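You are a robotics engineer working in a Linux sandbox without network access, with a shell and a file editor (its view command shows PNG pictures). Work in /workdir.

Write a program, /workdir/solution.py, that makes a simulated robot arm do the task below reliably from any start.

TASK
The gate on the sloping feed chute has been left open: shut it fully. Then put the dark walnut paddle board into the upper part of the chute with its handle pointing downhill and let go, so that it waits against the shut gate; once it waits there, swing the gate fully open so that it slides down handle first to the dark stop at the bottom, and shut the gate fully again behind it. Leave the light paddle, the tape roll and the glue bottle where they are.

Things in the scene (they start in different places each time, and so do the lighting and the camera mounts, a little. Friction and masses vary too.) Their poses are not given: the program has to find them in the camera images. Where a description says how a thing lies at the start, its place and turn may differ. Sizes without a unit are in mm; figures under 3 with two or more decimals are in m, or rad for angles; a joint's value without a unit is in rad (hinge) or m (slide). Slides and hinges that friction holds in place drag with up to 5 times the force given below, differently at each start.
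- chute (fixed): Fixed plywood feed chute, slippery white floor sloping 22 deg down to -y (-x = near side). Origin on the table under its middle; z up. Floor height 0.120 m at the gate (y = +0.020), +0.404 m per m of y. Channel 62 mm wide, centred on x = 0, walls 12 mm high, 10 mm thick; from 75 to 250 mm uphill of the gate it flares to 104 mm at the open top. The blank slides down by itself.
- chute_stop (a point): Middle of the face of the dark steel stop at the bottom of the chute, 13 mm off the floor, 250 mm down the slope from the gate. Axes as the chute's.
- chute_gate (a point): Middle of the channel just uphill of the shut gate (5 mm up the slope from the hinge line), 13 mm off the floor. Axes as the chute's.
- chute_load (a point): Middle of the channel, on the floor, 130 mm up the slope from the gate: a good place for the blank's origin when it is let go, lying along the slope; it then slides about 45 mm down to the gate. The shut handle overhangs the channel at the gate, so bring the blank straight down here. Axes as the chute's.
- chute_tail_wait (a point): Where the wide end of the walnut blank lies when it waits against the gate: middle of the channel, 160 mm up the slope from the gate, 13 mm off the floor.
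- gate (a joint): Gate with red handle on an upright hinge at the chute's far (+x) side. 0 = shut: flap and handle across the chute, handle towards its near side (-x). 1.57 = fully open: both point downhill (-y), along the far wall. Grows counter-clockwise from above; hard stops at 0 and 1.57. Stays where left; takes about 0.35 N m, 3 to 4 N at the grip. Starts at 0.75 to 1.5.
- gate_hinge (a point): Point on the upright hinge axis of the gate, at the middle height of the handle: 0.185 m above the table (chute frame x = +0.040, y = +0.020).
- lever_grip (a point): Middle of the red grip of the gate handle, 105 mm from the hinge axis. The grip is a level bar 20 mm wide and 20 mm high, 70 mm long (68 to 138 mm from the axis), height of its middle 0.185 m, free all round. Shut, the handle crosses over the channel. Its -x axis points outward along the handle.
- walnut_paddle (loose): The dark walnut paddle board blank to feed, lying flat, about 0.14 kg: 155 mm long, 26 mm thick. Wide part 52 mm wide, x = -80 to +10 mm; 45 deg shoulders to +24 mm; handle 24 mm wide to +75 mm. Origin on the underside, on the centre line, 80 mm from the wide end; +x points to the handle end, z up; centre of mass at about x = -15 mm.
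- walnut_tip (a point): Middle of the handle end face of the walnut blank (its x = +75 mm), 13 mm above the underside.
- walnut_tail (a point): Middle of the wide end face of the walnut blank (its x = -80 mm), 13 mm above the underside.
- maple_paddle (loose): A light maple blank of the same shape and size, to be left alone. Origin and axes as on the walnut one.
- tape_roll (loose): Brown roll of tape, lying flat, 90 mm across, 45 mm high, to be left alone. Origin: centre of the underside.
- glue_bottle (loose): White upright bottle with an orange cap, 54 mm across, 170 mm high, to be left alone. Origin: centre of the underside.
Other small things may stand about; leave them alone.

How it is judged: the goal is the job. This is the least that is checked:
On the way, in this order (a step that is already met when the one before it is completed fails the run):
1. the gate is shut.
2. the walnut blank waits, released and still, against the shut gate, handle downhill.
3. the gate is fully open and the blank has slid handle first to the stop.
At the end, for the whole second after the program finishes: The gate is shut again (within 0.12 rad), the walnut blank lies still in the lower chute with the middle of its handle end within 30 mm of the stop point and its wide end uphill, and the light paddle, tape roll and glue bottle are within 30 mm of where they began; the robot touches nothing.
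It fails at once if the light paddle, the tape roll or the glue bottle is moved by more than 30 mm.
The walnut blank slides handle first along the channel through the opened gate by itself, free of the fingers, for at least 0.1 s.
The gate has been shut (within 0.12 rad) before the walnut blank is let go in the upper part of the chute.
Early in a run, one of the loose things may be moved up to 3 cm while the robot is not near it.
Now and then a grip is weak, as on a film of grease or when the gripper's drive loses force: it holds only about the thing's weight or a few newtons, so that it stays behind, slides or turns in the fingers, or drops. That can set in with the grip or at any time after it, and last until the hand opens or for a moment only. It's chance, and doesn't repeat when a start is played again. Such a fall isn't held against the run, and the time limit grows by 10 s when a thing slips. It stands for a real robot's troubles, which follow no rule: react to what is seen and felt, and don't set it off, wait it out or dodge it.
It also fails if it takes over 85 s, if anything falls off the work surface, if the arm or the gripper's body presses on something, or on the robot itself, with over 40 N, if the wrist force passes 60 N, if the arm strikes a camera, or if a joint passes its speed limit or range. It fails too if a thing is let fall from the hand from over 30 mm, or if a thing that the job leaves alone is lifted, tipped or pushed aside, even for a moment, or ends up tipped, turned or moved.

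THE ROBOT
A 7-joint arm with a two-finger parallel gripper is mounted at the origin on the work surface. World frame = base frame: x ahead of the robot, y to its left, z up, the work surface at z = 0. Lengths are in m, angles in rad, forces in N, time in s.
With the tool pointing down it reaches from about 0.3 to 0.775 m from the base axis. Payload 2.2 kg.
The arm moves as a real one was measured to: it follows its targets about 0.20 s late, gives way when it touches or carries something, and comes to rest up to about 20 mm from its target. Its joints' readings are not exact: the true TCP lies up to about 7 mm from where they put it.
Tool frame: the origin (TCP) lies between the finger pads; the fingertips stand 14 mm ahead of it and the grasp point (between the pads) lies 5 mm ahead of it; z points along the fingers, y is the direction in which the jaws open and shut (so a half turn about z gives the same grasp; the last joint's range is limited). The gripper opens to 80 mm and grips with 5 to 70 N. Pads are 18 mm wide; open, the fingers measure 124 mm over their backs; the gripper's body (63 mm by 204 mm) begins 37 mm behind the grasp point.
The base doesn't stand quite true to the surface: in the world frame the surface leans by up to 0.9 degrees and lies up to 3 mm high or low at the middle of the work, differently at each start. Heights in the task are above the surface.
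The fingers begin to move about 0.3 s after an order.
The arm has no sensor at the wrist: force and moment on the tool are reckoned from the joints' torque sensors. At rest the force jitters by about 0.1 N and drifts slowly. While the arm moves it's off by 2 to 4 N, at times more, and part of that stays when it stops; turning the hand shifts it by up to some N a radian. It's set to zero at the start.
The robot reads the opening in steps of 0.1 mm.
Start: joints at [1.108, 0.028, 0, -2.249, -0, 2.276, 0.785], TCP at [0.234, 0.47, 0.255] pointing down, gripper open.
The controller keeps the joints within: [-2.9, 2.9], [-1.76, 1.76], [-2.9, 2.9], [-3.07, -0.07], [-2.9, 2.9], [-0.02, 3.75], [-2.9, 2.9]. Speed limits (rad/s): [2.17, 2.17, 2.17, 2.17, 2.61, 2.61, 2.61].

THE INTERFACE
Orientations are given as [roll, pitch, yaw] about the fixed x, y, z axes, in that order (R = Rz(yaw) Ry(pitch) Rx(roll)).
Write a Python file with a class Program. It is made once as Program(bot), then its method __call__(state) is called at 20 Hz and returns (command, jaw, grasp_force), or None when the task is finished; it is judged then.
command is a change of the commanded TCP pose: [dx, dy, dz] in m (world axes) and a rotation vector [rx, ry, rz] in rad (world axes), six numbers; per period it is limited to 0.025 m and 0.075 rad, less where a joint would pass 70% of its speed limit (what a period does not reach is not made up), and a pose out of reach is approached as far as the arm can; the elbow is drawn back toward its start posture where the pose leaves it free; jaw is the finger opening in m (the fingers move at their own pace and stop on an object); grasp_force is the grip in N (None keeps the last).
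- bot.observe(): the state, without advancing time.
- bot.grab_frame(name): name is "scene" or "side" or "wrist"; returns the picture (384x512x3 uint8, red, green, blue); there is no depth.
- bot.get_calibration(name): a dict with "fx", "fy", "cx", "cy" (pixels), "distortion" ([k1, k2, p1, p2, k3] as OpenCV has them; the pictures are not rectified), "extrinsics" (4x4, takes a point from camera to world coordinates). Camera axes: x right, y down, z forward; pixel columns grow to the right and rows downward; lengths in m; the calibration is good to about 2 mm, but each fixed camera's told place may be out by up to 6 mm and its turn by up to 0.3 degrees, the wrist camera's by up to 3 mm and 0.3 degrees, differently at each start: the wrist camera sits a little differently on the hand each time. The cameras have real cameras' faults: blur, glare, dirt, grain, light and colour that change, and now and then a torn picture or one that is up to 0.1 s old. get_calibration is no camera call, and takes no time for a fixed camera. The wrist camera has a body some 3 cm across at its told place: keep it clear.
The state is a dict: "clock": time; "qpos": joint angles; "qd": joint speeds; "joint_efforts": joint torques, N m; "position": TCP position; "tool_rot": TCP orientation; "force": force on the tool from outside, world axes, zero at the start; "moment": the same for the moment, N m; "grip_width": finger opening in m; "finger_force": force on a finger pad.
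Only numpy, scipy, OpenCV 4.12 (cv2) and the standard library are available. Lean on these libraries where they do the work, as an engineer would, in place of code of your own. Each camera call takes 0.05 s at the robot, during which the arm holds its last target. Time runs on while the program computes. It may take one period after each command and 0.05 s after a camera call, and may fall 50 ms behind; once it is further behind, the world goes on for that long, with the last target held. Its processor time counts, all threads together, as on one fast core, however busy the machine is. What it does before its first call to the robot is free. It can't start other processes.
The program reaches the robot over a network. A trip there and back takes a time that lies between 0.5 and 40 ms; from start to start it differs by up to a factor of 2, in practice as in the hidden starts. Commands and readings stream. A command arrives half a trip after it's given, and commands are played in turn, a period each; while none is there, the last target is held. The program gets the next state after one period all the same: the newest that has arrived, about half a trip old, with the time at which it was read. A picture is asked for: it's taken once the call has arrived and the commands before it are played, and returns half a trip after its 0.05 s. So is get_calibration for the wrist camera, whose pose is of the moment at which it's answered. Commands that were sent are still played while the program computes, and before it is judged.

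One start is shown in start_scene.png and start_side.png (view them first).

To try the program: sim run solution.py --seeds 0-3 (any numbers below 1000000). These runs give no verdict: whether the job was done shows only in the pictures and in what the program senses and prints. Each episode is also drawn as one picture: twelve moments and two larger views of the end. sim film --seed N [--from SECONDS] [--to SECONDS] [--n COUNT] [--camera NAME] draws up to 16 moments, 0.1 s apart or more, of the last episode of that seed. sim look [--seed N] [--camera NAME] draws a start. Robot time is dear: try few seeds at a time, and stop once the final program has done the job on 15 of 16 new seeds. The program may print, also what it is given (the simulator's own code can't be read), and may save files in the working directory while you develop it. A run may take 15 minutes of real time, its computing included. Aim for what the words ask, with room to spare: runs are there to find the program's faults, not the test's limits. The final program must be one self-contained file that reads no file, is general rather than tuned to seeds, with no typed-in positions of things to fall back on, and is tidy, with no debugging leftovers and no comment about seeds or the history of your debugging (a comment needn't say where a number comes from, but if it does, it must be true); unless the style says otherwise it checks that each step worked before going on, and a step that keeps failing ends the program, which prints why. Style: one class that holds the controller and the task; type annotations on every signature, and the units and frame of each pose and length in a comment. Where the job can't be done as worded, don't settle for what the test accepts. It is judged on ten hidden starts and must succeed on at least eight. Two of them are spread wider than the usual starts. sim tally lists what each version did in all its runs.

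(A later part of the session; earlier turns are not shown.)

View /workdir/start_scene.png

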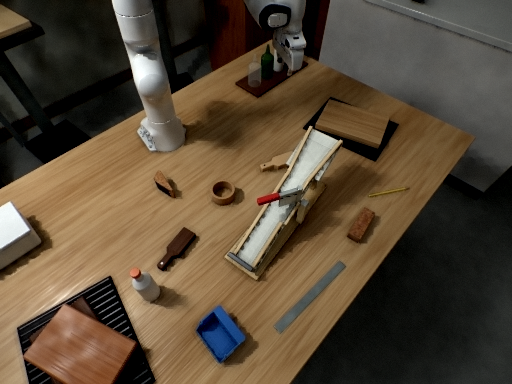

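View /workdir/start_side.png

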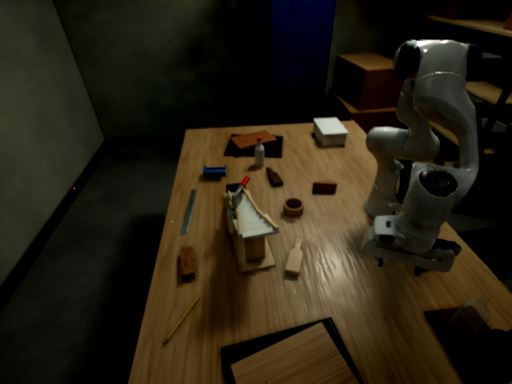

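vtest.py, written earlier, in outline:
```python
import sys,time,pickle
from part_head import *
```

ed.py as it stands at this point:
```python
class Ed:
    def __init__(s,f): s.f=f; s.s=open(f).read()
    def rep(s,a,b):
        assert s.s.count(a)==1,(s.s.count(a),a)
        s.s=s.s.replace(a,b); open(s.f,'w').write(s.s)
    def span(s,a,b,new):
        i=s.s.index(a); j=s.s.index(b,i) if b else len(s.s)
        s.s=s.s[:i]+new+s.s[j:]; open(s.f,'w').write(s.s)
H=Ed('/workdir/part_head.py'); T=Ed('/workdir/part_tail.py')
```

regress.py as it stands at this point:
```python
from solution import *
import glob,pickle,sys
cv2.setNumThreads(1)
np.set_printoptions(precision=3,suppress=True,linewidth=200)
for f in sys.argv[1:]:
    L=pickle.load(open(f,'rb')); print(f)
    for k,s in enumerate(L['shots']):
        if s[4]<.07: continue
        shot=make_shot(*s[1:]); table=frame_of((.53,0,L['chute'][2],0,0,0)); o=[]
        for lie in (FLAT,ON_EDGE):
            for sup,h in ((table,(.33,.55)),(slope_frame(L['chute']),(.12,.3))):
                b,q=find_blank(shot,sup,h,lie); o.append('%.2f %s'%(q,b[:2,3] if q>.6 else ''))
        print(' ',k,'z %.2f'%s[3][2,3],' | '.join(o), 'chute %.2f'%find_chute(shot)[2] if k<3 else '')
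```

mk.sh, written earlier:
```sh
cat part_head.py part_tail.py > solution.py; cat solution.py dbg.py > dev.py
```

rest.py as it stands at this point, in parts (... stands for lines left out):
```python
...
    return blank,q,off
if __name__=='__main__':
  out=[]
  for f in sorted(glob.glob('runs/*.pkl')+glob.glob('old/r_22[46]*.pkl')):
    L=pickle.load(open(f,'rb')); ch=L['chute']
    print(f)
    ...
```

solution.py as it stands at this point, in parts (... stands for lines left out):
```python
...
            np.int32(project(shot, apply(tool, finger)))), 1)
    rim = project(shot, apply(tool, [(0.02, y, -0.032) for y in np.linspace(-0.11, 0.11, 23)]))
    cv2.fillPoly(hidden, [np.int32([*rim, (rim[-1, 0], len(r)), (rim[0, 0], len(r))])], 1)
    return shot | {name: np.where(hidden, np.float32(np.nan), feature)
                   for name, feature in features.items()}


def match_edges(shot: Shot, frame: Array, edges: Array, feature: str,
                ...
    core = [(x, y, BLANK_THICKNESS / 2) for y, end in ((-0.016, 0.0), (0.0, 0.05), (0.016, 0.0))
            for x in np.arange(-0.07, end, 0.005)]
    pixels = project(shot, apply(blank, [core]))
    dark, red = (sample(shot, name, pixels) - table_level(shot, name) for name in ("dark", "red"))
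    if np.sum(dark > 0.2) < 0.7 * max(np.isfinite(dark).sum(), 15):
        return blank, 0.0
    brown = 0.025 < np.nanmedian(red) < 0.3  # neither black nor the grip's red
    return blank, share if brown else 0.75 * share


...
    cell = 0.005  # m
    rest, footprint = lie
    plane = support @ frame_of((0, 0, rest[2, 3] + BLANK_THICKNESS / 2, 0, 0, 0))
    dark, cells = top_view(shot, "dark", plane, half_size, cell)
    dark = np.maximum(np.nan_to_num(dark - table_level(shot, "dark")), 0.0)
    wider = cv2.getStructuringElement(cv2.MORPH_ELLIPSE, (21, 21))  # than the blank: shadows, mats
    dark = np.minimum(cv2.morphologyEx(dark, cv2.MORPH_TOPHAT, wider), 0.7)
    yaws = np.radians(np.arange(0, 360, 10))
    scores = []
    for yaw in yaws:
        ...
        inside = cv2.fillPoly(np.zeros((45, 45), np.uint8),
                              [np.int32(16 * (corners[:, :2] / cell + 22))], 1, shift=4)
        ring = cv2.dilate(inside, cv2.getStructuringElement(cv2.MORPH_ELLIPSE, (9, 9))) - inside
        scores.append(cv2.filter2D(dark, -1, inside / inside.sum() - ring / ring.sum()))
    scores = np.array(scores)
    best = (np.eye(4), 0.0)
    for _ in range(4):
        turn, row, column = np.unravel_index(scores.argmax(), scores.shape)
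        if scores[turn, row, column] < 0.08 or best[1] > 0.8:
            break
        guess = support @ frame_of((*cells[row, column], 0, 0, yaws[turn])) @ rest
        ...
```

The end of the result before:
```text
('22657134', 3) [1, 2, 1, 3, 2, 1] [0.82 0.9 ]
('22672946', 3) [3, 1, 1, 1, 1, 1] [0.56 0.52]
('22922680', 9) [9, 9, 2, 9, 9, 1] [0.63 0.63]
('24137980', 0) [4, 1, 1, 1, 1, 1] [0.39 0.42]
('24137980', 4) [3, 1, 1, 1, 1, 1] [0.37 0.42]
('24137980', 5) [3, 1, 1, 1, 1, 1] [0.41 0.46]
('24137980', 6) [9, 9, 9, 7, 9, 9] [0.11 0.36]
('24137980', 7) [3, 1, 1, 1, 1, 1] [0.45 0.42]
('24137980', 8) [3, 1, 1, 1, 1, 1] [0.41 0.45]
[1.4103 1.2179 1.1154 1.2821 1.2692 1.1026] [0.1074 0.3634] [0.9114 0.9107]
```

```bash
cd /workdir && cat > maps.py <<'E'
from vtest import *
import glob
out=[]
for f in sorted(glob.glob('old/*.pkl')):
    if f[6:14] in ('23743986','23820614','23820616','23820660','22446926'): continue
    L=pickle.load(open(f,'rb')); s=L['shots'][0]; shot=make_shot(*s[1:])
    d,t=(np.nan_to_num(shot[n]-table_level(shot,n)) for n in ('dark','tint'))
    v=(s[1]*0.6).astype(np.uint8); v[...,0][d>0.2]=255; v[...,1][t>0.2]=255; v[...,2][(d>0.2)|(t>0.2)]=0
    out.append(np.hstack([s[1][100:310,20:400],v[100:310,20:400]]))
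out=out[:20]
while len(out)%2: out.append(0*out[0])
cv2.imwrite('m1.png',np.vstack([np.hstack(out[i:i+2]) for i in range(0,len(out),2)])[...,::-1])
E
python3 maps.py
```

View /workdir/m1.png

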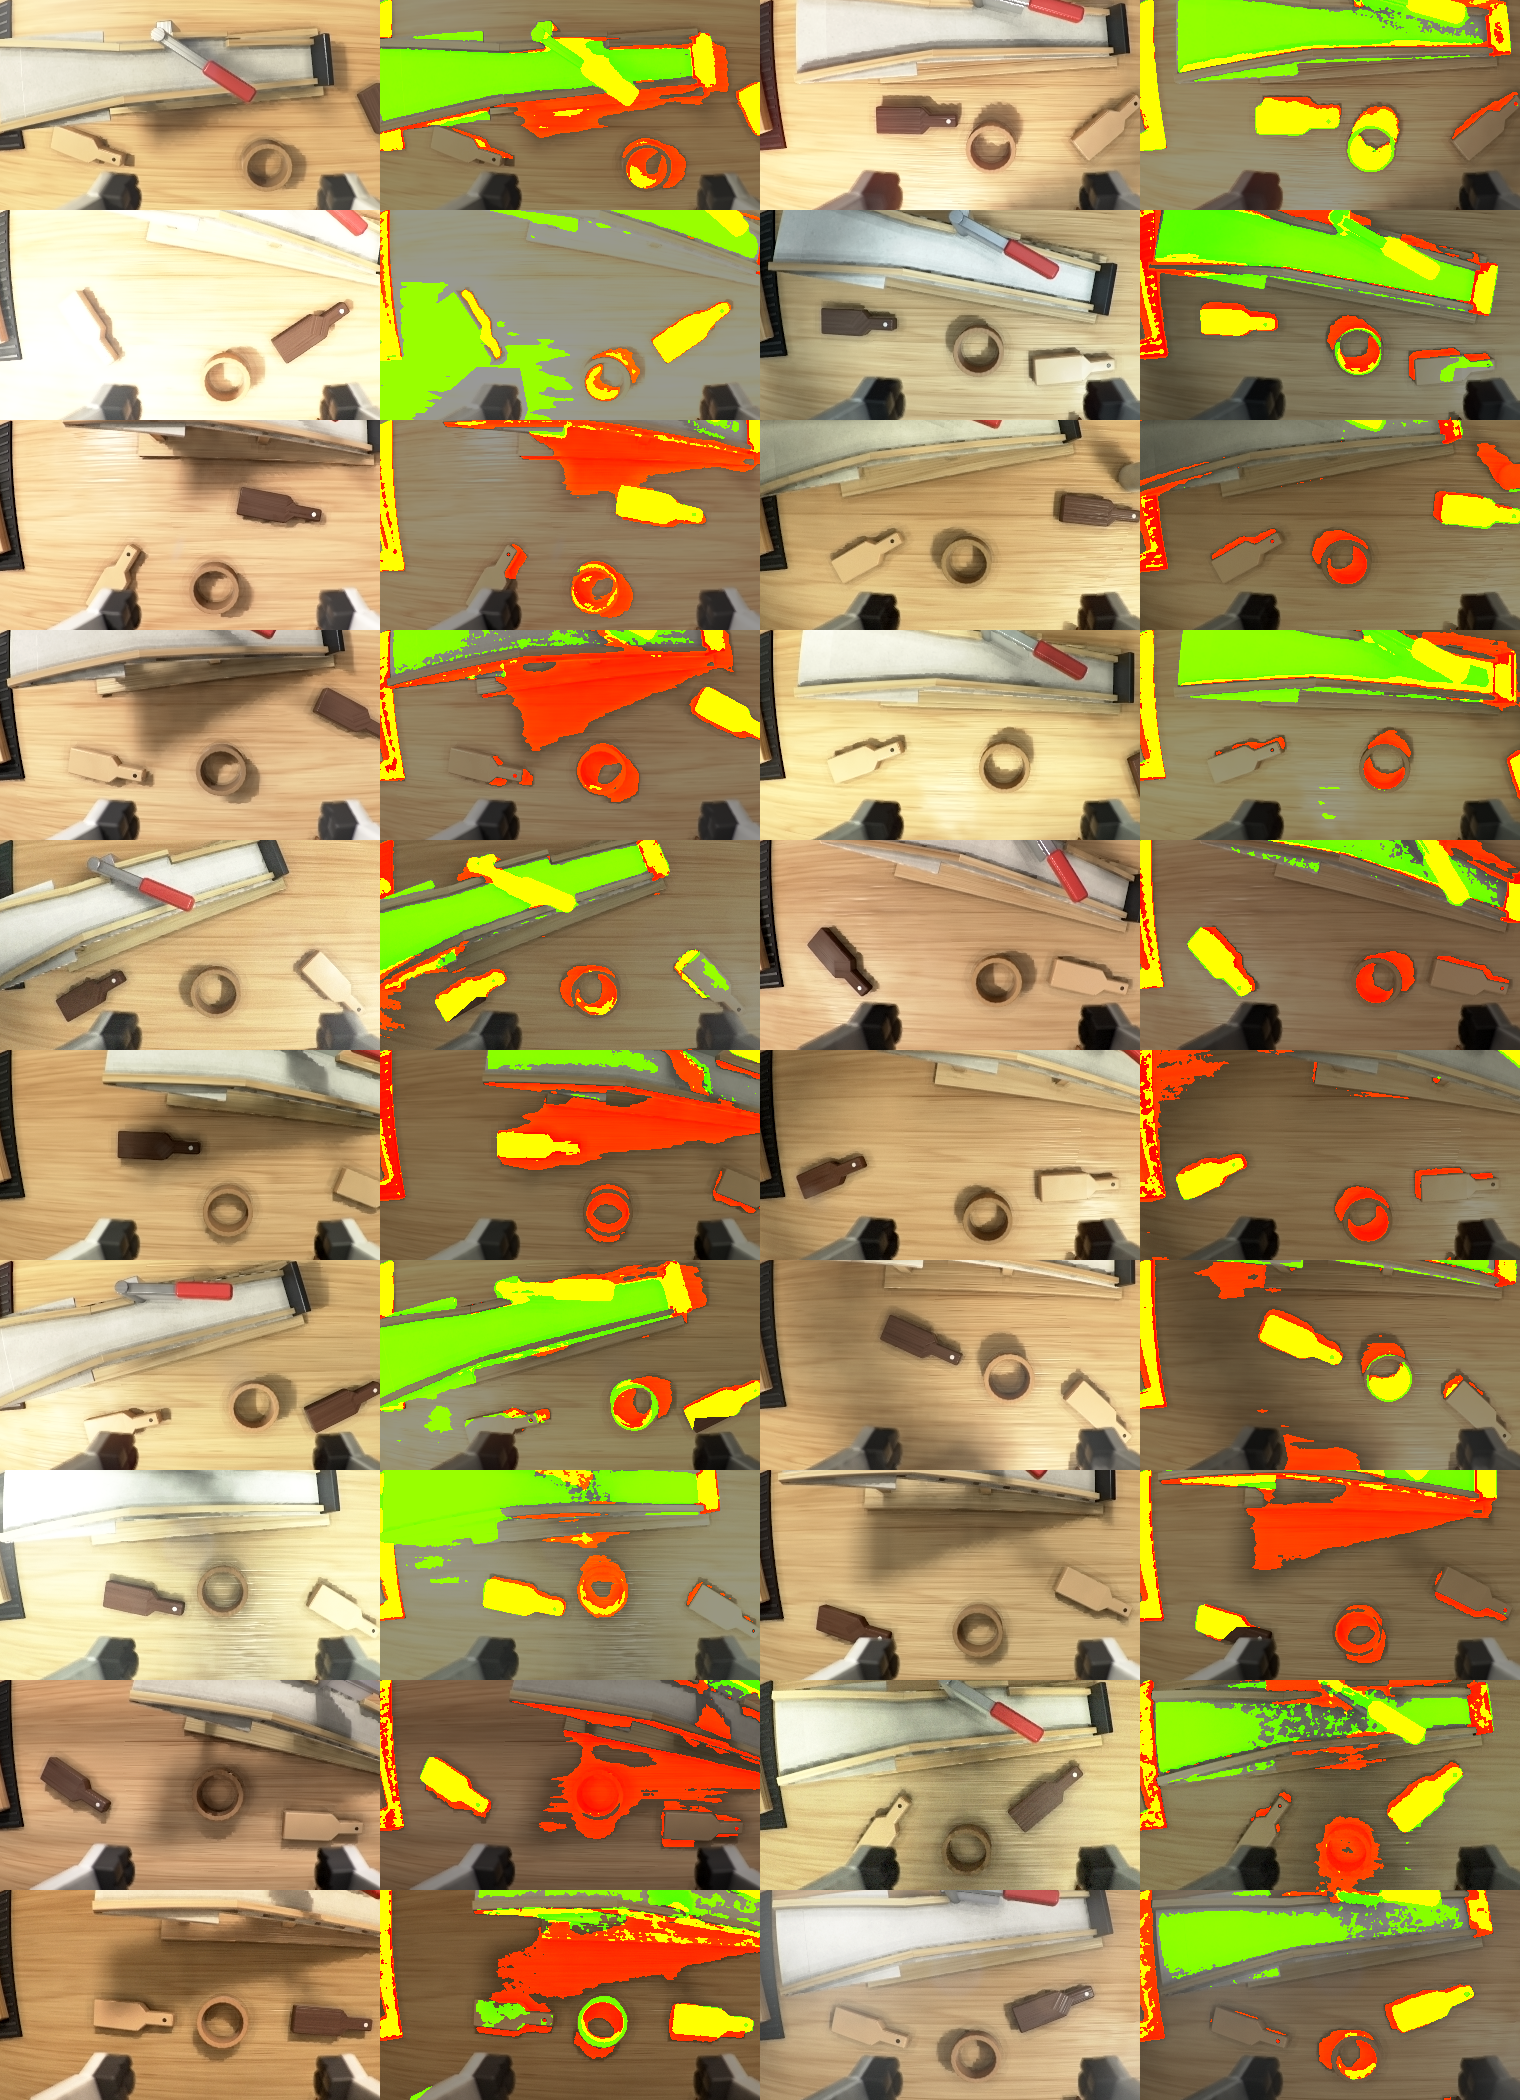

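```bash
cd /workdir && python3 - <<'E'
from ed import *
H.rep('''    return shot | {name: np.where(hidden, np.float32(np.nan), feature)
                   for name, feature in features.items()}
''','''    shot |= {name: np.where(hidden, np.float32(np.nan), feature)
             for name, feature in features.items()}
    # Walnut exceeds the table in both; shadows are only dark, the white floor is only tinted.
    shot["walnut"] = np.minimum(*(shot[name] - table_level(shot, name) for name in ("dark", "tint")))
    return shot
''')
H.rep('''    shot["walnut"] = np.minimum(*(shot[name] - table_level(shot, name) for name in ("dark", "tint")))
    return shot
''','''    dark, tint = (shot[name] - table_level(shot, name) for name in ("dark", "tint"))
    return shot | {"walnut": np.minimum(dark, tint)}
''')
H.rep('''    dark, red = (sample(shot, name, pixels) - table_level(shot, name) for name in ("dark", "red"))
    if np.sum(dark > 0.2) < 0.7 * max(np.isfinite(dark).sum(), 15):
        return blank, 0.0
    brown = 0.025 < np.nanmedian(red) < 0.3  # neither black nor the grip's red
''','''    walnut = sample(shot, "walnut", pixels)
    if np.sum(walnut > 0.17) < 0.7 * max(np.isfinite(walnut).sum(), 15):
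        return blank, 0.0
    red = np.nanmedian(sample(shot, "red", pixels)) - table_level(shot, "red")
    brown = 0.025 < red < 0.3  # neither black nor the grip's red
''')
H.rep('''    dark, cells = top_view(shot, "dark", plane, half_size, cell)
    dark = np.maximum(np.nan_to_num(dark - table_level(shot, "dark")), 0.0)
    wider = cv2.getStructuringElement(cv2.MORPH_ELLIPSE, (21, 21))  # than the blank: shadows, mats
    dark = np.minimum(cv2.morphologyEx(dark, cv2.MORPH_TOPHAT, wider), 0.7)
''','''    walnut, cells = top_view(shot, "walnut", plane, half_size, cell)
    walnut = np.maximum(np.nan_to_num(walnut), 0.0)
    wider = cv2.getStructuringElement(cv2.MORPH_ELLIPSE, (21, 21))  # than the blank: mats, boards
    walnut = np.minimum(cv2.morphologyEx(walnut, cv2.MORPH_TOPHAT, wider), 0.4)
''')
H.rep("cv2.filter2D(dark, -1,","cv2.filter2D(walnut, -1,")
H.rep("scores[turn, row, column] < 0.08 or","scores[turn, row, column] < 0.06 or")
E
sh mk.sh
cat > replay.py <<'E'
from vtest import *
import glob,re,warnings
warnings.simplefilter('ignore')
core = [(x, y, BLANK_THICKNESS / 2) for y, end in ((-0.016, 0.0), (0.0, 0.05), (0.016, 0.0)) for x in np.arange(-0.07, end, 0.005)]
for f in sorted(glob.glob('old/*.pkl')):
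    L=pickle.load(open(f,'rb')); k=None; best={}
    for e in L['ev']:
        m=re.match(r'\S+ shot (\d+)',e)
        if m: k=int(m[1])
        m=re.match(r'\S+ +blank \[(.*?)\] (\S+) d \[(.*?)\]',e)
        if m and float(m[2])>best.get(k,(0.55,))[0]: best[k]=(float(m[2]),frame_of(np.array(m[1].split(),float)),frame_of(np.array(m[3].split(),float)))
    o=f[6:14]
    for k,(q,b,d) in best.items():
        s=L['shots'][k]; z=s[3][2,3]
        if z>0.28: continue
        shot=make_shot(*s[1:]); g=b@np.linalg.inv(d)
        if s[4]>.07: n,nq=fit_blank(shot,g,np.array([0.01, 0.01, 0.004, 0.015, 0.015, 0.1]),(14,7,4,3),.5)
        else: n,nq=fit_blank(shot,g,np.array([0.008, 0.004, 0.005, 0.02, 0.15, 0.02]),(30,15,8,4),.25)
        w=np.nanpercentile(sample(shot,'walnut',project(shot,apply(n,[core]))),30); dd=pose_of(np.linalg.inv(b)@n)
        o+=' | %s %.2f>%.2f w%.2f %.1fmm %.2f'%('N' if s[4]>.07 else 'H',q,nq,w,1000*np.linalg.norm(dd[:3]),dd[4])
    print(o)
E
python3 replay.py
cat > rest3.py <<'E'
from solution import *
import glob,pickle,warnings
warnings.simplefilter('ignore')
for f in sorted(glob.glob('old/r_22[46]*.pkl')+glob.glob('old/r_23[347]*.pkl')):
    L=pickle.load(open(f,'rb')); slope=slope_frame(L['chute']); o=f[6:14]; spread=np.array([0.008, 0.004, 0.002, 0.01, 0.01, 0.03])
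    for i,y in ((-3,WAIT_Y),(-2,STOP_Y),(-1,STOP_Y)):
        v=make_shot(*L['shots'][i][1:])
        q=lambda u,yaw: max(fit_blank(v,slope@frame_of((x,y+BLANK_TIP_X+u,0,0,0,yaw)),spread,(7,4,3),.4)[1] for x in (-.006,0,.006))
        o+=' | %.2f vs %.2f %.2f %.2f'%(q(0,-np.pi/2),q(.005,np.pi/2),q(.03,-np.pi/2),q(.06,-np.pi/2))
    print(o)
E
python3 rest3.py
ls old/*.pkl | xargs -P4 -n6 sh -c 'python3 regress.py "$@" > reg_$$.txt 2>/dev/null' _; cat reg_*.txt > allreg.txt; rm reg_*.txt; cat allreg.txt | cut -c1-130
```

```text
22446926 | N 0.98>0.98 w0.58 2.6mm 0.00 | H 0.90>0.92 w0.52 2.9mm -0.01
22653611 | N 0.97>0.97 w0.60 0.0mm -0.00 | H 0.87>0.87 w0.67 0.0mm -0.00
22657134 | N 0.96>0.92 w0.77 0.2mm -0.00 | H 0.78>0.78 w0.63 0.1mm 0.00
22666992 | N 1.00>1.00 w0.53 0.1mm 0.00 | H 0.89>1.00 w0.27 1.0mm 0.01
22672946 | N 0.97>0.97 w0.42 0.3mm 0.00 | N 0.95>0.95 w0.44 0.0mm -0.00 | H 0.83>0.83 w0.54 0.1mm 0.00
22912314 | N 0.96>0.94 w0.54 0.1mm -0.00 | N 0.90>0.92 w0.34 3.0mm -0.00 | N 1.00>1.00 w0.41 0.0mm -0.00 | N 0.99>0.97 w0.59 0.3mm 0.00 | H 0.94>0.94 w0.55 0.0mm -0.00
22921973 | N 1.00>1.00 w0.54 0.0mm 0.00 | N 1.00>1.00 w0.53 0.1mm -0.00 | N 0.98>0.94 w0.52 0.1mm -0.00 | N 1.00>1.00 w0.59 0.0mm -0.00 | N 0.83>0.90 w0.60 2.5mm 0.00 | H 1.00>1.00 w0.62 0.0mm 0.00
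22922680 | N 1.00>1.00 w0.65 0.0mm 0.00 | N 0.93>0.93 w0.66 0.1mm -0.00
23206678 | N 0.99>0.99 w0.68 0.1mm 0.00
23206682 | N 0.93>0.93 w0.56 0.1mm -0.00
23206689 | N 0.99>0.99 w0.60 0.1mm 0.00 | N 0.95>0.95 w0.56 0.0mm -0.00
23206768 | N 0.80>0.80 w0.53 0.0mm 0.00
23387040 | N 1.00>1.00 w0.59 0.0mm -0.00 | H 0.94>0.94 w0.56 0.1mm 0.00
23387122 | N 1.00>1.00 w0.76 0.0mm 0.00 | H 1.00>1.00 w0.69 0.1mm -0.00
23387137 | N 0.99>0.99 w0.54 0.0mm 0.00 | H 1.00>1.00 w0.56 0.1mm -0.00
23387140 | N 0.99>0.99 w0.61 0.1mm 0.00 | H 0.94>0.94 w0.51 0.1mm -0.00
23431925 | N 1.00>1.00 w0.66 0.1mm 0.00 | H 0.85>1.00 w0.61 5.2mm -0.12
23432040 | N 1.00>1.00 w0.62 0.0mm 0.00 | H 0.88>0.88 w0.62 0.1mm 0.00
23433845 | N 0.93>0.93 w0.64 0.1mm 0.00 | N 0.92>0.92 w0.64 0.1mm -0.00 | N 0.91>0.91 w0.65 0.0mm -0.00 | H 0.92>0.92 w0.51 0.1mm -0.00
23433877 | N 1.00>1.00 w0.62 0.0mm 0.00 | H 0.94>0.94 w0.59 0.1mm -0.00
23743986 | N 0.95>0.95 w0.63 0.0mm 0.00 | H 0.83>0.83 w0.43 0.0mm 0.00
23820614 | N 1.00>1.00 w0.58 0.0mm -0.00 | N 0.99>0.99 w0.58 0.0mm -0.00 | N 1.00>1.00 w0.59 0.0mm 0.00 | H 0.97>0.97 w0.61 0.1mm -0.00
23820616 | N 0.91>0.91 w0.59 0.0mm -0.00 | N 0.92>0.92 w0.59 0.1mm 0.00 | H 0.83>0.83 w0.51 0.2mm 0.00
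23820660 | N 0.80>0.81 w0.53 3.2mm -0.00 | N 0.84>0.88 w0.55 3.1mm -0.00 | N 0.98>0.98 w0.58 0.1mm 0.00
24137980
22446926 | 0.00 vs 0.00 0.00 0.00 | 0.79 vs 0.49 0.37 0.00 | 0.88 vs 0.53 0.59 0.00
22653611 | 0.93 vs 0.42 0.59 0.00 | 0.67 vs 0.48 0.40 0.00 | 0.93 vs 0.59 0.59 0.33
22657134 | 0.88 vs 0.48 0.61 0.00 | 0.63 vs 0.48 0.44 0.32 | 0.90 vs 0.65 0.59 0.42
22666992 | 0.00 vs 0.00 0.00 0.00 | 0.87 vs 0.61 0.55 0.00 | 0.91 vs 0.49 0.59 0.00
22672946 | 0.90 vs 0.40 0.60 0.00 | 0.70 vs 0.42 0.58 0.00 | 0.81 vs 0.52 0.57 0.00
23387040 | 0.89 vs 0.51 0.57 0.00 | 0.73 vs 0.47 0.52 0.00 | 0.86 vs 0.52 0.57 0.00
23387122 | 0.88 vs 0.37 0.51 0.00 | 0.66 vs 0.44 0.37 0.00 | 0.89 vs 0.54 0.60 0.37
23387137 | 0.90 vs 0.44 0.47 0.00 | 0.65 vs 0.48 0.38 0.00 | 0.91 vs 0.57 0.57 0.00
23387140 | 0.84 vs 0.52 0.58 0.00 | 0.60 vs 0.45 0.40 0.00 | 0.93 vs 0.55 0.59 0.00
23431925 | 0.92 vs 0.54 0.61 0.00 | 0.75 vs 0.54 0.53 0.43 | 0.91 vs 0.56 0.53 0.00
23432040 | 0.87 vs 0.00 0.48 0.00 | 0.70 vs 0.33 0.43 0.00 | 0.85 vs 0.51 0.59 0.00
23433845 | 0.82 vs 0.58 0.63 0.00 | 0.57 vs 0.43 0.41 0.00 | 0.87 vs 0.73 0.53 0.00
23433877 | 0.90 vs 0.59 0.53 0.00 | 0.69 vs 0.45 0.44 0.00 | 0.91 vs 0.62 0.59 0.00
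23743986 | 0.88 vs 0.61 0.56 0.00 | 0.53 vs 0.49 0.43 0.00 | 0.86 vs 0.68 0.58 0.00
old/r_22446926.pkl
  0 z 0.42 0.99 [ 0.522 -0.21 ] | 0.12  | 0.58  | 0.00  chute 0.97
  1 z 0.30 0.81 [ 0.541 -0.228] | 0.69 [ 0.562 -0.195] | 0.66 [ 0.556 -0.218] | 0.55  chute 0.96
  2 z 0.30 0.96 [ 0.542 -0.224] | 0.63 [ 0.555 -0.191] | 0.62 [ 0.555 -0.214] | 0.68 [ 0.577 -0.178] chute 0.95
  3 z 0.37 0.98 [ 0.541 -0.234] | 0.60 [ 0.548 -0.233] | 0.55  | 0.45  
  4 z 0.14 0.98 [ 0.543 -0.223] | 0.65 [ 0.544 -0.219] | 0.47  | 0.00  
  6 z 0.30 0.30  | 0.91 [0.639 0.085] | 0.40  | 0.36  
  7 z 0.30 0.30  | 0.90 [0.639 0.084] | 0.40  | 0.43  
  8 z 0.30 0.40  | 0.37  | 0.63 [ 0.659 -0.189] | 0.49  
  9 z 0.30 0.38  | 0.36  | 0.60  | 0.54  
  10 z 0.30 0.42  | 0.37  | 0.64 [ 0.66  -0.189] | 0.48  
  11 z 0.30 0.52  | 0.88 [ 0.66  -0.166] | 0.43  | 0.47  
old/r_22653611.pkl
  0 z 0.42 0.98 [ 0.439 -0.304] | 0.33  | 0.72 [ 0.448 -0.307] | 0.18  chute 0.99
  1 z 0.30 0.43  | 0.37  | 0.42  | 0.49  chute 0.94
  2 z 0.30 0.96 [ 0.452 -0.301] | 0.16  | 0.85 [ 0.466 -0.294] | 0.18  chute 0.94
  3 z 0.37 1.00 [ 0.451 -0.307] | 0.00  | 0.55  | 0.23  
  4 z 0.14 0.97 [ 0.455 -0.298] | 0.00  | 0.41  | 0.00  
  6 z 0.30 0.56  | 0.93 [0.534 0.167] | 0.32  | 0.43  
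  7 z 0.30 0.61 [ 0.192 -0.172] | 0.38  | 0.60 [0.808 0.171] | 0.59  
  8 z 0.30 0.43  | 0.90 [ 0.548 -0.083] | 0.32  | 0.45  
old/r_22657134.pkl
  0 z 0.42 0.99 [0.458 0.137] | 0.40  | 0.64 [0.459 0.138] | 0.43  chute 0.95
  1 z 0.30 0.83 [0.452 0.124] | 0.22  | 0.59  | 0.51  chute 0.88
  2 z 0.30 0.84 [0.443 0.124] | 0.00  | 0.74 [0.465 0.125] | 0.34  chute 0.93
  3 z 0.37 0.98 [0.445 0.121] | 0.24  | 0.66 [0.843 0.164] | 0.00  
  4 z 0.14 0.91 [0.441 0.132] | 0.00  | 0.53  | 0.00  
  6 z 0.30 0.52  | 0.87 [0.594 0.096] | 0.40  | 0.48  
  7 z 0.30 0.44  | 0.33  | 0.40  | 0.47  
  8 z 0.30 0.48  | 0.89 [ 0.608 -0.153] | 0.89 [0.507 0.344] | 0.47  
old/r_22666992.pkl
  0 z 0.42 0.97 [ 0.456 -0.152] | 0.00  | 0.69 [ 0.465 -0.143] | 0.00  chute 0.85
  1 z 0.30 1.00 [ 0.454 -0.159] | 0.31  | 0.78 [ 0.474 -0.146] | 0.60  chute 0.65
  2 z 0.30 1.00 [ 0.455 -0.173] | 0.00  | 0.76 [ 0.474 -0.16 ] | 0.40  chute 0.72
  3 z 0.37 0.98 [ 0.459 -0.184] | 0.00  | 0.61 [ 0.451 -0.183] | 0.57  
  4 z 0.14 1.00 [ 0.461 -0.173] | 0.00  | 0.40  | 0.00  
  6 z 0.30 0.48  | 0.92 [0.667 0.025] | 0.73 [ 0.489 -0.043] | 0.37  
  7 z 0.30 0.64 [ 0.596 -0.242] | 0.45  | 0.56  | 0.54  
  8 z 0.42 0.87 [ 0.622 -0.249] | 0.86 [ 0.612 -0.22 ] | 0.55  | 0.59  
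  9 z 0.30 0.60 [ 0.596 -0.243] | 0.76 [ 0.612 -0.221] | 0.59  | 0.59  
  10 z 0.30 0.58  | 0.90 [ 0.609 -0.219] | 0.73 [ 0.485 -0.038] | 0.43  
  11 z 0.42 0.82 [ 0.624 -0.247] | 0.84 [ 0.613 -0.219] | 0.75 [0.508 0.475] | 0.61 [ 0.587 -0.208] 
  12 z 0.30 0.55  | 0.87 [ 0.609 -0.218] | 0.66 [ 0.543 -0.026] | 0.43  
  13 z 0.42 0.82 [ 0.623 -0.247] | 0.91 [ 0.613 -0.219] | 0.69 [ 0.653 -0.057] | 0.63 [ 0.619 -0.206] 
old/r_22672946.pkl
  0 z 0.42 0.90 [0.472 0.255] | 0.00  | 0.63 [0.468 0.255] | 0.23  chute 0.98
  1 z 0.30 0.38  | 0.35  | 0.51  | 0.68 [ 0.555 -0.072] chute 0.90
  2 z 0.30 0.85 [0.456 0.246] | 0.00  | 0.63 [0.474 0.247] | 0.26  chute 0.92
  3 z 0.37 0.95 [0.456 0.253] | 0.00  | 0.48  | 0.00  
  4 z 0.14 0.98 [0.45  0.256] | 0.00  | 0.53  | 0.00  
  5 z 0.37 0.99 [0.466 0.256] | 0.00  | 0.50  | 0.18  
  6 z 0.14 0.93 [0.461 0.258] | 0.00  | 0.59  | 0.00  
  8 z 0.30 0.29  | 0.90 [0.59  0.128] | 0.52  | 0.60  
  9 z 0.30 0.43  | 0.43  | 0.62 [ 0.535 -0.134] | 0.54  
  10 z 0.30 0.55  | 0.80 [ 0.537 -0.118] | 0.56  | 0.51  
old/r_22912314.pkl
  0 z 0.42 0.92 [ 0.512 -0.092] | 0.55  | 0.60  | 0.19  chute 0.95
  1 z 0.30 0.99 [ 0.51  -0.097] | 0.40  | 0.66 [ 0.531 -0.101] | 0.43  chute 0.94
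  2 z 0.30 0.95 [ 0.521 -0.121] | 0.44  | 0.56  | 0.54  chute 0.96
  3 z 0.37 1.00 [ 0.519 -0.128] | 0.21  | 0.46  | 0.28  
  4 z 0.14 0.94 [ 0.519 -0.12 ] | 0.00  | 0.39  | 0.00  
  5 z 0.30 0.99 [0.52  0.135] | 0.00  | 0.53  | 0.30  
  6 z 0.37 1.00 [0.524 0.137] | 0.00  | 0.47  | 0.00  
  7 z 0.14 0.93 [0.518 0.142] | 0.00  | 0.57  | 0.00  
  8 z 0.30 0.90 [ 0.508 -0.006] | 0.20  | 0.57  | 0.22  
  9 z 0.37 1.00 [ 0.514 -0.006] | 0.47  | 0.53  | 0.38  
  10 z 0.14 1.00 [ 0.509 -0.   ] | 0.00  | 0.46  | 0.00  
  11 z 0.30 0.82 [0.478 0.021] | 0.00  | 0.44  | 0.25  
  12 z 0.37 1.00 [0.48  0.023] | 0.31  | 0.55  | 0.21  
  13 z 0.14 0.95 [0.476 0.026] | 0.00  | 0.44  | 0.00  
  15 z 0.30 0.43  | 0.89 [0.676 0.051] | 0.47  | 0.34  
old/r_22921973.pkl
  0 z 0.42 0.96 [ 0.503 -0.209] | 0.00  | 0.61 [ 0.522 -0.212] | 0.00  chute 0.99
  1 z 0.30 0.93 [ 0.48  -0.211] | 0.33  | 0.72 [ 0.5   -0.195] | 0.60  chute 0.94
  2 z 0.30 0.81 [ 0.479 -0.209] | 0.00  | 0.86 [ 0.498 -0.196] | 0.34  chute 0.92
  3 z 0.37 1.00 [ 0.478 -0.218] | 0.00  | 0.70 [ 0.477 -0.206] | 0.00  
  4 z 0.14 1.00 [ 0.48  -0.211] | 0.00  | 0.43  | 0.00  
  5 z 0.37 1.00 [ 0.481 -0.219] | 0.00  | 0.61 [ 0.501 -0.222] | 0.00  
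  6 z 0.14 1.00 [ 0.483 -0.212] | 0.00  | 0.52  | 0.00  
  7 z 0.30 0.84 [ 0.497 -0.224] | 0.00  | 0.63 [ 0.518 -0.206] | 0.30  
  8 z 0.37 0.98 [ 0.502 -0.217] | 0.00  | 0.69 [ 0.52  -0.208] | 0.00  
  9 z 0.13 0.94 [ 0.503 -0.218] | 0.00  | 0.50  | 0.00  
  10 z 0.30 0.86 [ 0.544 -0.082] | 0.74 [ 0.563 -0.052] | 0.74 [ 0.544 -0.058] | 0.59  
  11 z 0.37 1.00 [ 0.544 -0.082] | 0.65 [ 0.54  -0.064] | 0.72 [ 0.561 -0.079] | 0.47  
  12 z 0.14 1.00 [ 0.541 -0.084] | 0.00  | 0.47  | 0.61 [ 0.554 -0.094] 
  13 z 0.30 0.85 [ 0.57  -0.089] | 0.70 [ 0.588 -0.055] | 0.87 [ 0.584 -0.081] | 0.54  
  14 z 0.37 0.92 [ 0.574 -0.099] | 0.71 [ 0.579 -0.098] | 0.53  | 0.49  
  15 z 0.14 0.90 [ 0.569 -0.091] | 0.00  | 0.52  | 0.51  
  17 z 0.30 0.42  | 0.84 [0.623 0.19 ] | 0.46  | 0.50  
old/r_22922680.pkl
  0 z 0.42 0.98 [ 0.511 -0.237] | 0.52  | 0.64 [ 0.494 -0.218] | 0.45  chute 0.98
  1 z 0.30 1.00 [ 0.53  -0.251] | 0.40  | 0.47  | 0.46  chute 0.95
  2 z 0.30 0.96 [ 0.529 -0.249] | 0.44  | 0.47  | 0.35  chute 0.96
  3 z 0.37 0.94 [ 0.526 -0.257] | 0.42  | 0.53  | 0.00  
  4 z 0.13 1.00 [ 0.532 -0.248] | 0.33  | 0.40  | 0.27  
  5 z 0.30 0.96 [ 0.552 -0.263] | 0.36  | 0.48  | 0.14  
  6 z 0.37 1.00 [ 0.551 -0.269] | 0.58  | 0.50  | 0.30  
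  7 z 0.13 0.93 [ 0.555 -0.261] | 0.31  | 0.40  | 0.22  
  8 z 0.30 0.30  | 0.00  | 0.37  | 0.16  
  9 z 0.42 0.95 [ 0.815 -0.115] | 0.90 [ 0.789 -0.102] | 0.64 [ 0.795 -0.126] | 0.56  
  10 z 0.37 0.37  | 0.00  | 0.49  | 0.00  
  11 z 0.42 0.35  | 0.49  | 0.65 [ 0.694 -0.037] | 0.48  
  12 z 0.37 0.50  | 0.00  | 0.57  | 0.00  
  13 z 0.12 0.57  | 0.00  | 0.56  | 0.00  
  14 z 0.37 0.64 [0.829 0.172] | 0.00  | 0.66 [0.839 0.207] | 0.00  
  15 z 0.32 0.50  | 0.00  | 0.40  | 0.00  
  16 z 0.37 0.41  | 0.00  | 0.49  | 0.34  
  17 z 0.37 0.38  | 0.39  | 0.54  | 0.00  
  18 z 0.32 0.49  | 0.00  | 0.50  | 0.00  
old/r_23206678.pkl
  0 z 0.42 0.88 [ 0.365 -0.319] | 0.30  | 0.77 [ 0.372 -0.322] | 0.28  chute 0.97
  1 z 0.30 0.68 [ 0.364 -0.326] | 0.22  | 0.38  | 0.42  chute 0.91
  2 z 0.30 0.98 [ 0.388 -0.323] | 0.33  | 0.67 [ 0.405 -0.322] | 0.32  chute 0.91
  3 z 0.37 1.00 [ 0.387 -0.328] | 0.00  | 0.49  | 0.33  
  4 z 0.14 0.99 [ 0.39  -0.321] | 0.00  | 0.46  | 0.00  
  6 z 0.30 0.40  | 0.92 [0.603 0.089] | 0.40  | 0.43  
old/r_23206682.pkl
  0 z 0.42 0.81 [0.391 0.278] | 0.00  | 0.66 [0.599 0.136] | 0.40  chute 0.97
  1 z 0.30 0.78 [0.373 0.248] | 0.00  | 0.70 [0.39  0.255] | 0.48  chute 0.94
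  2 z 0.30 0.92 [0.37 0.25] | 0.00  | 0.54  | 0.29  chute 0.95
  3 z 0.37 0.98 [0.375 0.247] | 0.21  | 0.56  | 0.67 [0.473 0.399] 
  4 z 0.14 0.93 [0.371 0.253] | 0.00  | 0.48  | 0.00  
  5 z 0.30 0.51  | 0.00  | 0.78 [ 0.524 -0.016] | 0.46  
  6 z 0.37 0.62 [0.515 0.   ] | 0.29  | 0.95 [ 0.529 -0.013] | 0.51  
  7 z 0.37 0.58  | 0.38  | 0.92 [ 0.514 -0.011] | 0.59  
  8 z 0.37 0.62 [ 0.519 -0.014] | 0.35  | 0.93 [ 0.514 -0.012] | 0.62 [ 0.538 -0.018] 
  9 z 0.37 0.59  | 0.32  | 0.93 [ 0.514 -0.012] | 0.64 [ 0.538 -0.018] 
old/r_23206689.pkl
  0 z 0.42 1.00 [0.448 0.296] | 0.00  | 0.83 [0.461 0.283] | 0.00  chute 0.97
  1 z 0.30 0.65 [0.45  0.289] | 0.25  | 0.61 [0.467 0.269] | 0.41  chute 0.94
  2 z 0.30 0.52  | 0.16  | 0.75 [ 0.549 -0.025] | 0.28  chute 0.94
  3 z 0.37 0.98 [0.418 0.308] | 0.49  | 0.53  | 0.38  
  4 z 0.14 0.97 [0.412 0.311] | 0.00  | 0.35  | 0.00  
  5 z 0.30 0.70 [0.551 0.153] | 0.23  | 0.58  | 0.25  
  6 z 0.42 0.92 [0.552 0.155] | 0.22  | 0.68 [ 0.611 -0.043] | 0.28  
  7 z 0.37 0.94 [0.548 0.153] | 0.33  | 0.50  | 0.32  
  8 z 0.14 0.93 [0.544 0.16 ] | 0.00  | 0.46  | 0.00  
  9 z 0.30 0.29  | 0.92 [0.652 0.046] | 0.61 [0.528 0.006] | 0.46  
old/r_23206768.pkl
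  0 z 0.42 1.00 [0.502 0.134] | 0.28  | 0.61 [0.484 0.143] | 0.44  chute 0.95
  1 z 0.30 0.32  | 0.28  | 0.34  | 0.56  chute 0.51
  2 z 0.30 0.56  | 0.00  | 0.61 [0.532 0.136] | 0.00  chute 0.95
  3 z 0.42 1.00 [0.512 0.151] | 0.28  | 0.59  | 0.00  
  4 z 0.42 1.00 [0.51  0.157] | 0.51  | 0.62 [0.519 0.154] | 0.47  
  5 z 0.42 0.99 [0.511 0.143] | 0.00  | 0.53  | 0.34  
  6 z 0.37 1.00 [0.507 0.145] | 0.00  | 0.51  | 0.00  
  7 z 0.14 0.80 [0.505 0.152] | 0.00  | 0.46  | 0.00  
  8 z 0.30 0.48  | 0.88 [ 0.619 -0.008] | 0.43  | 0.39  
old/r_23387040.pkl
  0 z 0.42 0.97 [0.449 0.321] | 0.37  | 0.57  | 0.44  chute 0.96
  1 z 0.30 0.39  | 0.30  | 0.40  | 0.54  chute 0.92
  2 z 0.30 0.88 [0.439 0.293] | 0.00  | 0.66 [0.426 0.304] | 0.26  chute 0.93
  3 z 0.37 1.00 [0.434 0.297] | 0.00  | 0.53  | 0.00  
  4 z 0.13 1.00 [0.428 0.303] | 0.00  | 0.62 [0.441 0.309] | 0.00  
  6 z 0.30 0.40  | 0.89 [ 0.666 -0.024] | 0.52  | 0.47  
  7 z 0.30 0.44  | 0.44  | 0.42  | 0.55  
  8 z 0.30 0.62 [ 0.617 -0.304] | 0.86 [ 0.623 -0.274] | 0.55  | 0.48  
old/r_23387122.pkl
  0 z 0.42 0.77 [ 0.405 -0.22 ] | 0.00  | 0.70 [ 0.425 -0.211] | 0.51  chute 0.97
  1 z 0.30 0.37  | 0.35  | 0.66 [ 0.565 -0.012] | 0.71 [ 0.59 -0.  ] chute 0.90
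  2 z 0.30 0.86 [ 0.385 -0.21 ] | 0.34  | 0.74 [ 0.404 -0.188] | 0.29  chute 0.92
  3 z 0.37 0.99 [ 0.388 -0.222] | 0.16  | 0.59  | 0.34  
  4 z 0.14 1.00 [ 0.391 -0.213] | 0.00  | 0.40  | 0.00  
  6 z 0.30 0.43  | 0.87 [0.532 0.205] | 0.50  | 0.38  
  7 z 0.30 0.52  | 0.36  | 0.59  | 0.55  
  8 z 0.30 0.40  | 0.88 [ 0.59  -0.039] | 0.50  | 0.30  
old/r_23387137.pkl
  0 z 0.42 1.00 [0.526 0.125] | 0.00  | 0.55  | 0.21  chute 1.00
  1 z 0.30 0.82 [ 0.226 -0.163] | 0.21  | 0.64 [ 0.254 -0.149] | 0.47  chute 0.88
  2 z 0.30 0.76 [0.549 0.123] | 0.00  | 0.57  | 0.22  chute 0.92
  3 z 0.37 0.99 [0.542 0.122] | 0.31  | 0.50  | 0.00  
  4 z 0.14 0.99 [0.538 0.128] | 0.00  | 0.47  | 0.00  
  6 z 0.30 0.52  | 0.90 [0.689 0.083] | 0.45  | 0.46  
  7 z 0.30 0.59  | 0.33  | 0.59  | 0.47  
  8 z 0.30 0.63 [ 0.662 -0.199] | 0.89 [ 0.669 -0.168] | 0.28  | 0.53  
old/r_23387140.pkl
  0 z 0.42 0.99 [0.436 0.163] | 0.39  | 0.62 [0.456 0.157] | 0.28  chute 0.88
  1 z 0.30 0.79 [0.436 0.186] | 0.32  | 0.50  | 0.60 [ 0.609 -0.088] chute 0.60
  2 z 0.30 1.00 [0.432 0.189] | 0.00  | 0.85 [0.455 0.183] | 0.26  chute 0.86
  3 z 0.37 1.00 [0.43  0.185] | 0.31  | 0.53  | 0.00  
  4 z 0.14 0.99 [0.424 0.191] | 0.00  | 0.43  | 0.00  
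  6 z 0.30 0.40  | 0.84 [0.617 0.157] | 0.50  | 0.58  
  7 z 0.30 0.45  | 0.47  | 0.62 [ 0.624 -0.113] | 0.55  
  8 z 0.30 0.54  | 0.93 [ 0.627 -0.095] | 0.52  | 0.51  
old/r_23431925.pkl
  0 z 0.42 0.60 [0.379 0.273] | 0.51  | 0.62 [0.47  0.492] | 0.50  chute 0.99
  1 z 0.30 0.86 [0.394 0.245] | 0.26  | 0.78 [0.419 0.236] | 0.42  chute 0.97
  2 z 0.30 0.30  | 0.00  | 0.34  | 0.30  chute 0.96
  3 z 0.42 0.78 [0.394 0.25 ] | 0.49  | 0.65 [0.384 0.53 ] | 0.43  
  4 z 0.37 1.00 [0.392 0.246] | 0.42  | 0.60 [0.462 0.489] | 0.47  
  5 z 0.14 1.00 [0.388 0.251] | 0.00  | 0.43  | 0.00  
  7 z 0.30 0.67 [0.461 0.489] | 0.40  | 0.33  | 0.43  
  8 z 0.30 0.43  | 0.40  | 0.61 [ 0.629 -0.158] | 0.59  
  9 z 0.30 0.69 [0.459 0.489] | 0.57  | 0.27  | 0.44  
old/r_23432040.pkl
  0 z 0.42 0.98 [0.481 0.305] | 0.26  | 0.68 [0.497 0.29 ] | 0.43  chute 0.95
  1 z 0.30 0.45  | 0.31  | 0.52  | 0.57  chute 0.57
  2 z 0.30 0.97 [0.476 0.313] | 0.28  | 0.77 [0.495 0.291] | 0.15  chute 0.94
  3 z 0.37 1.00 [0.466 0.324] | 0.00  | 0.51  | 0.00  
  4 z 0.14 1.00 [0.461 0.328] | 0.00  | 0.49  | 0.00  
  6 z 0.30 0.32  | 0.84 [ 0.625 -0.047] | 0.57  | 0.40  
  7 z 0.30 0.43  | 0.36  | 0.45  | 0.57  
  8 z 0.30 0.56  | 0.85 [ 0.561 -0.29 ] | 0.41  | 0.44  
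old/r_23433845.pkl
  0 z 0.42 1.00 [ 0.463 -0.105] | 0.47  | 0.69 [ 0.471 -0.097] | 0.00  chute 0.94
  1 z 0.30 0.82 [ 0.481 -0.105] | 0.51  | 0.68 [ 0.501 -0.095] | 0.49  chute 0.92
  2 z 0.30 0.98 [ 0.481 -0.104] | 0.44  | 0.75 [ 0.497 -0.094] | 0.53  chute 0.92
  3 z 0.37 0.99 [ 0.48  -0.112] | 0.34  | 0.56  | 0.32  
  4 z 0.14 0.93 [ 0.481 -0.098] | 0.00  | 0.57  | 0.00  
  5 z 0.37 0.96 [ 0.483 -0.109] | 0.33  | 0.53  | 0.40  
  6 z 0.14 0.92 [ 0.483 -0.094] | 0.00  | 0.51  | 0.00  
  7 z 0.37 0.97 [ 0.484 -0.105] | 0.00  | 0.56  | 0.34  
  8 z 0.14 0.91 [ 0.484 -0.09 ] | 0.00  | 0.46  | 0.00  
  10 z 0.30 0.60  | 0.86 [0.577 0.131] | 0.71 [0.589 0.255] | 0.46  
  11 z 0.30 0.48  | 0.31  | 0.57  | 0.49  
  12 z 0.30 0.64 [ 0.598 -0.152] | 0.80 [ 0.601 -0.12 ] | 0.57  | 0.54  
old/r_23433877.pkl
  0 z 0.42 0.99 [ 0.426 -0.193] | 0.34  | 0.61 [ 0.447 -0.196] | 0.43  chute 0.96
  1 z 0.30 0.91 [ 0.426 -0.211] | 0.25  | 0.78 [ 0.449 -0.212] | 0.47  chute 0.86
  2 z 0.30 1.00 [ 0.429 -0.211] | 0.00  | 0.70 [ 0.45  -0.209] | 0.29  chute 0.89
  3 z 0.37 1.00 [ 0.425 -0.217] | 0.62 [ 0.56  -0.211] | 0.56  | 0.63 [ 0.573 -0.23 ] 
  4 z 0.14 1.00 [ 0.429 -0.209] | 0.49  | 0.51  | 0.24  
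  6 z 0.30 0.35  | 0.90 [0.652 0.006] | 0.28  | 0.43  
  7 z 0.30 0.48  | 0.36  | 0.52  | 0.57  
  8 z 0.30 0.51  | 0.91 [ 0.632 -0.246] | 0.39  | 0.41  
old/r_23743986.pkl
  0 z 0.42 1.00 [ 0.463 -0.105] | 0.46  | 0.69 [ 0.472 -0.097] | 0.00  chute 0.93
  1 z 0.30 0.84 [ 0.481 -0.105] | 0.53  | 0.60  | 0.48  chute 0.90
  2 z 0.30 0.99 [ 0.481 -0.104] | 0.43  | 0.75 [ 0.496 -0.094] | 0.46  chute 0.94
  3 z 0.37 0.99 [ 0.48  -0.112] | 0.00  | 0.53  | 0.34  
  4 z 0.14 0.95 [ 0.481 -0.098] | 0.00  | 0.60 [ 0.482 -0.076] | 0.46  
  6 z 0.30 0.53  | 0.87 [0.575 0.132] | 0.47  | 0.54  
  7 z 0.30 0.52  | 0.46  | 0.56  | 0.56  
  8 z 0.30 0.63 [ 0.6   -0.151] | 0.84 [ 0.602 -0.119] | 0.52  | 0.52  
old/r_23820614.pkl
  0 z 0.42 1.00 [0.448 0.297] | 0.00  | 0.83 [0.46  0.283] | 0.00  chute 0.97
  1 z 0.30 0.66 [0.45  0.289] | 0.25  | 0.61 [0.467 0.269] | 0.41  chute 0.95
  2 z 0.30 0.51  | 0.16  | 0.58  | 0.00  chute 0.94
  3 z 0.37 0.98 [0.418 0.308] | 0.47  | 0.56  | 0.41  
  4 z 0.14 0.99 [0.412 0.311] | 0.00  | 0.42  | 0.00  
  5 z 0.30 0.63 [0.431 0.297] | 0.17  | 0.55  | 0.14  
  6 z 0.42 0.91 [0.432 0.304] | 0.23  | 0.72 [ 0.611 -0.044] | 0.29  
  7 z 0.37 1.00 [0.427 0.306] | 0.32  | 0.59  | 0.39  
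  8 z 0.14 0.99 [0.422 0.307] | 0.00  | 0.39  | 0.00  
  9 z 0.30 0.77 [0.446 0.225] | 0.21  | 0.68 [0.465 0.208] | 0.00  
  10 z 0.37 1.00 [0.445 0.229] | 0.59  | 0.55  | 0.40  
  11 z 0.14 0.98 [0.439 0.233] | 0.00  | 0.39  | 0.00  
  13 z 0.30 0.52  | 0.90 [0.651 0.046] | 0.58  | 0.56  
old/r_23820616.pkl
  0 z 0.42 0.81 [0.391 0.278] | 0.33  | 0.66 [0.599 0.135] | 0.41  chute 0.98
  1 z 0.30 0.77 [0.374 0.248] | 0.31  | 0.68 [0.391 0.255] | 0.51  chute 0.94
  2 z 0.30 0.98 [0.371 0.25 ] | 0.00  | 0.57  | 0.30  chute 0.95
  3 z 0.37 0.98 [0.375 0.247] | 0.31  | 0.55  | 0.65 [0.47  0.397] 
  4 z 0.14 0.91 [0.371 0.253] | 0.00  | 0.51  | 0.00  
  5 z 0.37 0.95 [0.388 0.254] | 0.31  | 0.55  | 0.51  
  6 z 0.14 0.92 [0.383 0.26 ] | 0.00  | 0.51  | 0.00  
  8 z 0.30 0.38  | 0.84 [0.53  0.238] | 0.48  | 0.44  
old/r_23820660.pkl
  0 z 0.42 1.00 [0.502 0.135] | 0.27  | 0.60  | 0.43  chute 0.95
  1 z 0.30 0.40  | 0.30  | 0.33  | 0.56  chute 0.50
  2 z 0.30 0.64 [0.507 0.15 ] | 0.00  | 0.63 [0.53  0.141] | 0.11  chute 0.96
  3 z 0.37 1.00 [0.507 0.145] | 0.24  | 0.57  | 0.15  
  4 z 0.13 0.90 [0.507 0.15 ] | 0.00  | 0.52  | 0.00  
  5 z 0.37 1.00 [0.514 0.148] | 0.00  | 0.53  | 0.00  
  6 z 0.13 0.88 [0.516 0.155] | 0.00  | 0.54  | 0.00  
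  7 z 0.30 1.00 [0.474 0.16 ] | 0.00  | 0.80 [0.496 0.147] | 0.00  
  8 z 0.37 1.00 [0.471 0.156] | 0.00  | 0.51  | 0.00  
  9 z 0.13 0.98 [0.468 0.163] | 0.00  | 0.43  | 0.00  
  10 z 0.30 0.33  | 0.87 [ 0.631 -0.006] | 0.37  | 0.36  
old/r_24137980.pkl
  0 z 0.42 0.99 [ 0.463 -0.118] | 0.00  | 0.75 [ 0.482 -0.112] | 0.22  chute 0.97
  1 z 0.30 0.89 [ 0.485 -0.14 ] | 0.59  | 0.73 [ 0.184 -0.176] | 0.70 [ 0.534 -0.105] chute 0.88
  2 z 0.30 0.95 [ 0.482 -0.141] | 0.64 [ 0.504 -0.099] | 0.48  | 0.75 [ 0.528 -0.098] chute 0.91
  3 z 0.37 1.00 [ 0.482 -0.147] | 0.00  | 0.59  | 0.69 [0.582 0.062] 
  4 z 0.42 1.00 [ 0.482 -0.139] | 0.00  | 0.72 [ 0.5   -0.133] | 0.70 [ 0.48  -0.108] 
  5 z 0.37 1.00 [ 0.482 -0.147] | 0.00  | 0.56  | 0.38  
  6 z 0.42 0.60 [ 0.74  -0.392] | 0.00  | 0.50  | 0.00  
  7 z 0.42 1.00 [ 0.481 -0.144] | 0.48  | 0.64 [ 0.487 -0.143] | 0.37  
  8 z 0.37 0.99 [ 0.482 -0.147] | 0.33  | 0.57  | 0.50  
  9 z 0.42 0.65 [ 0.481 -0.137] | 0.45  | 0.52  | 0.32
```

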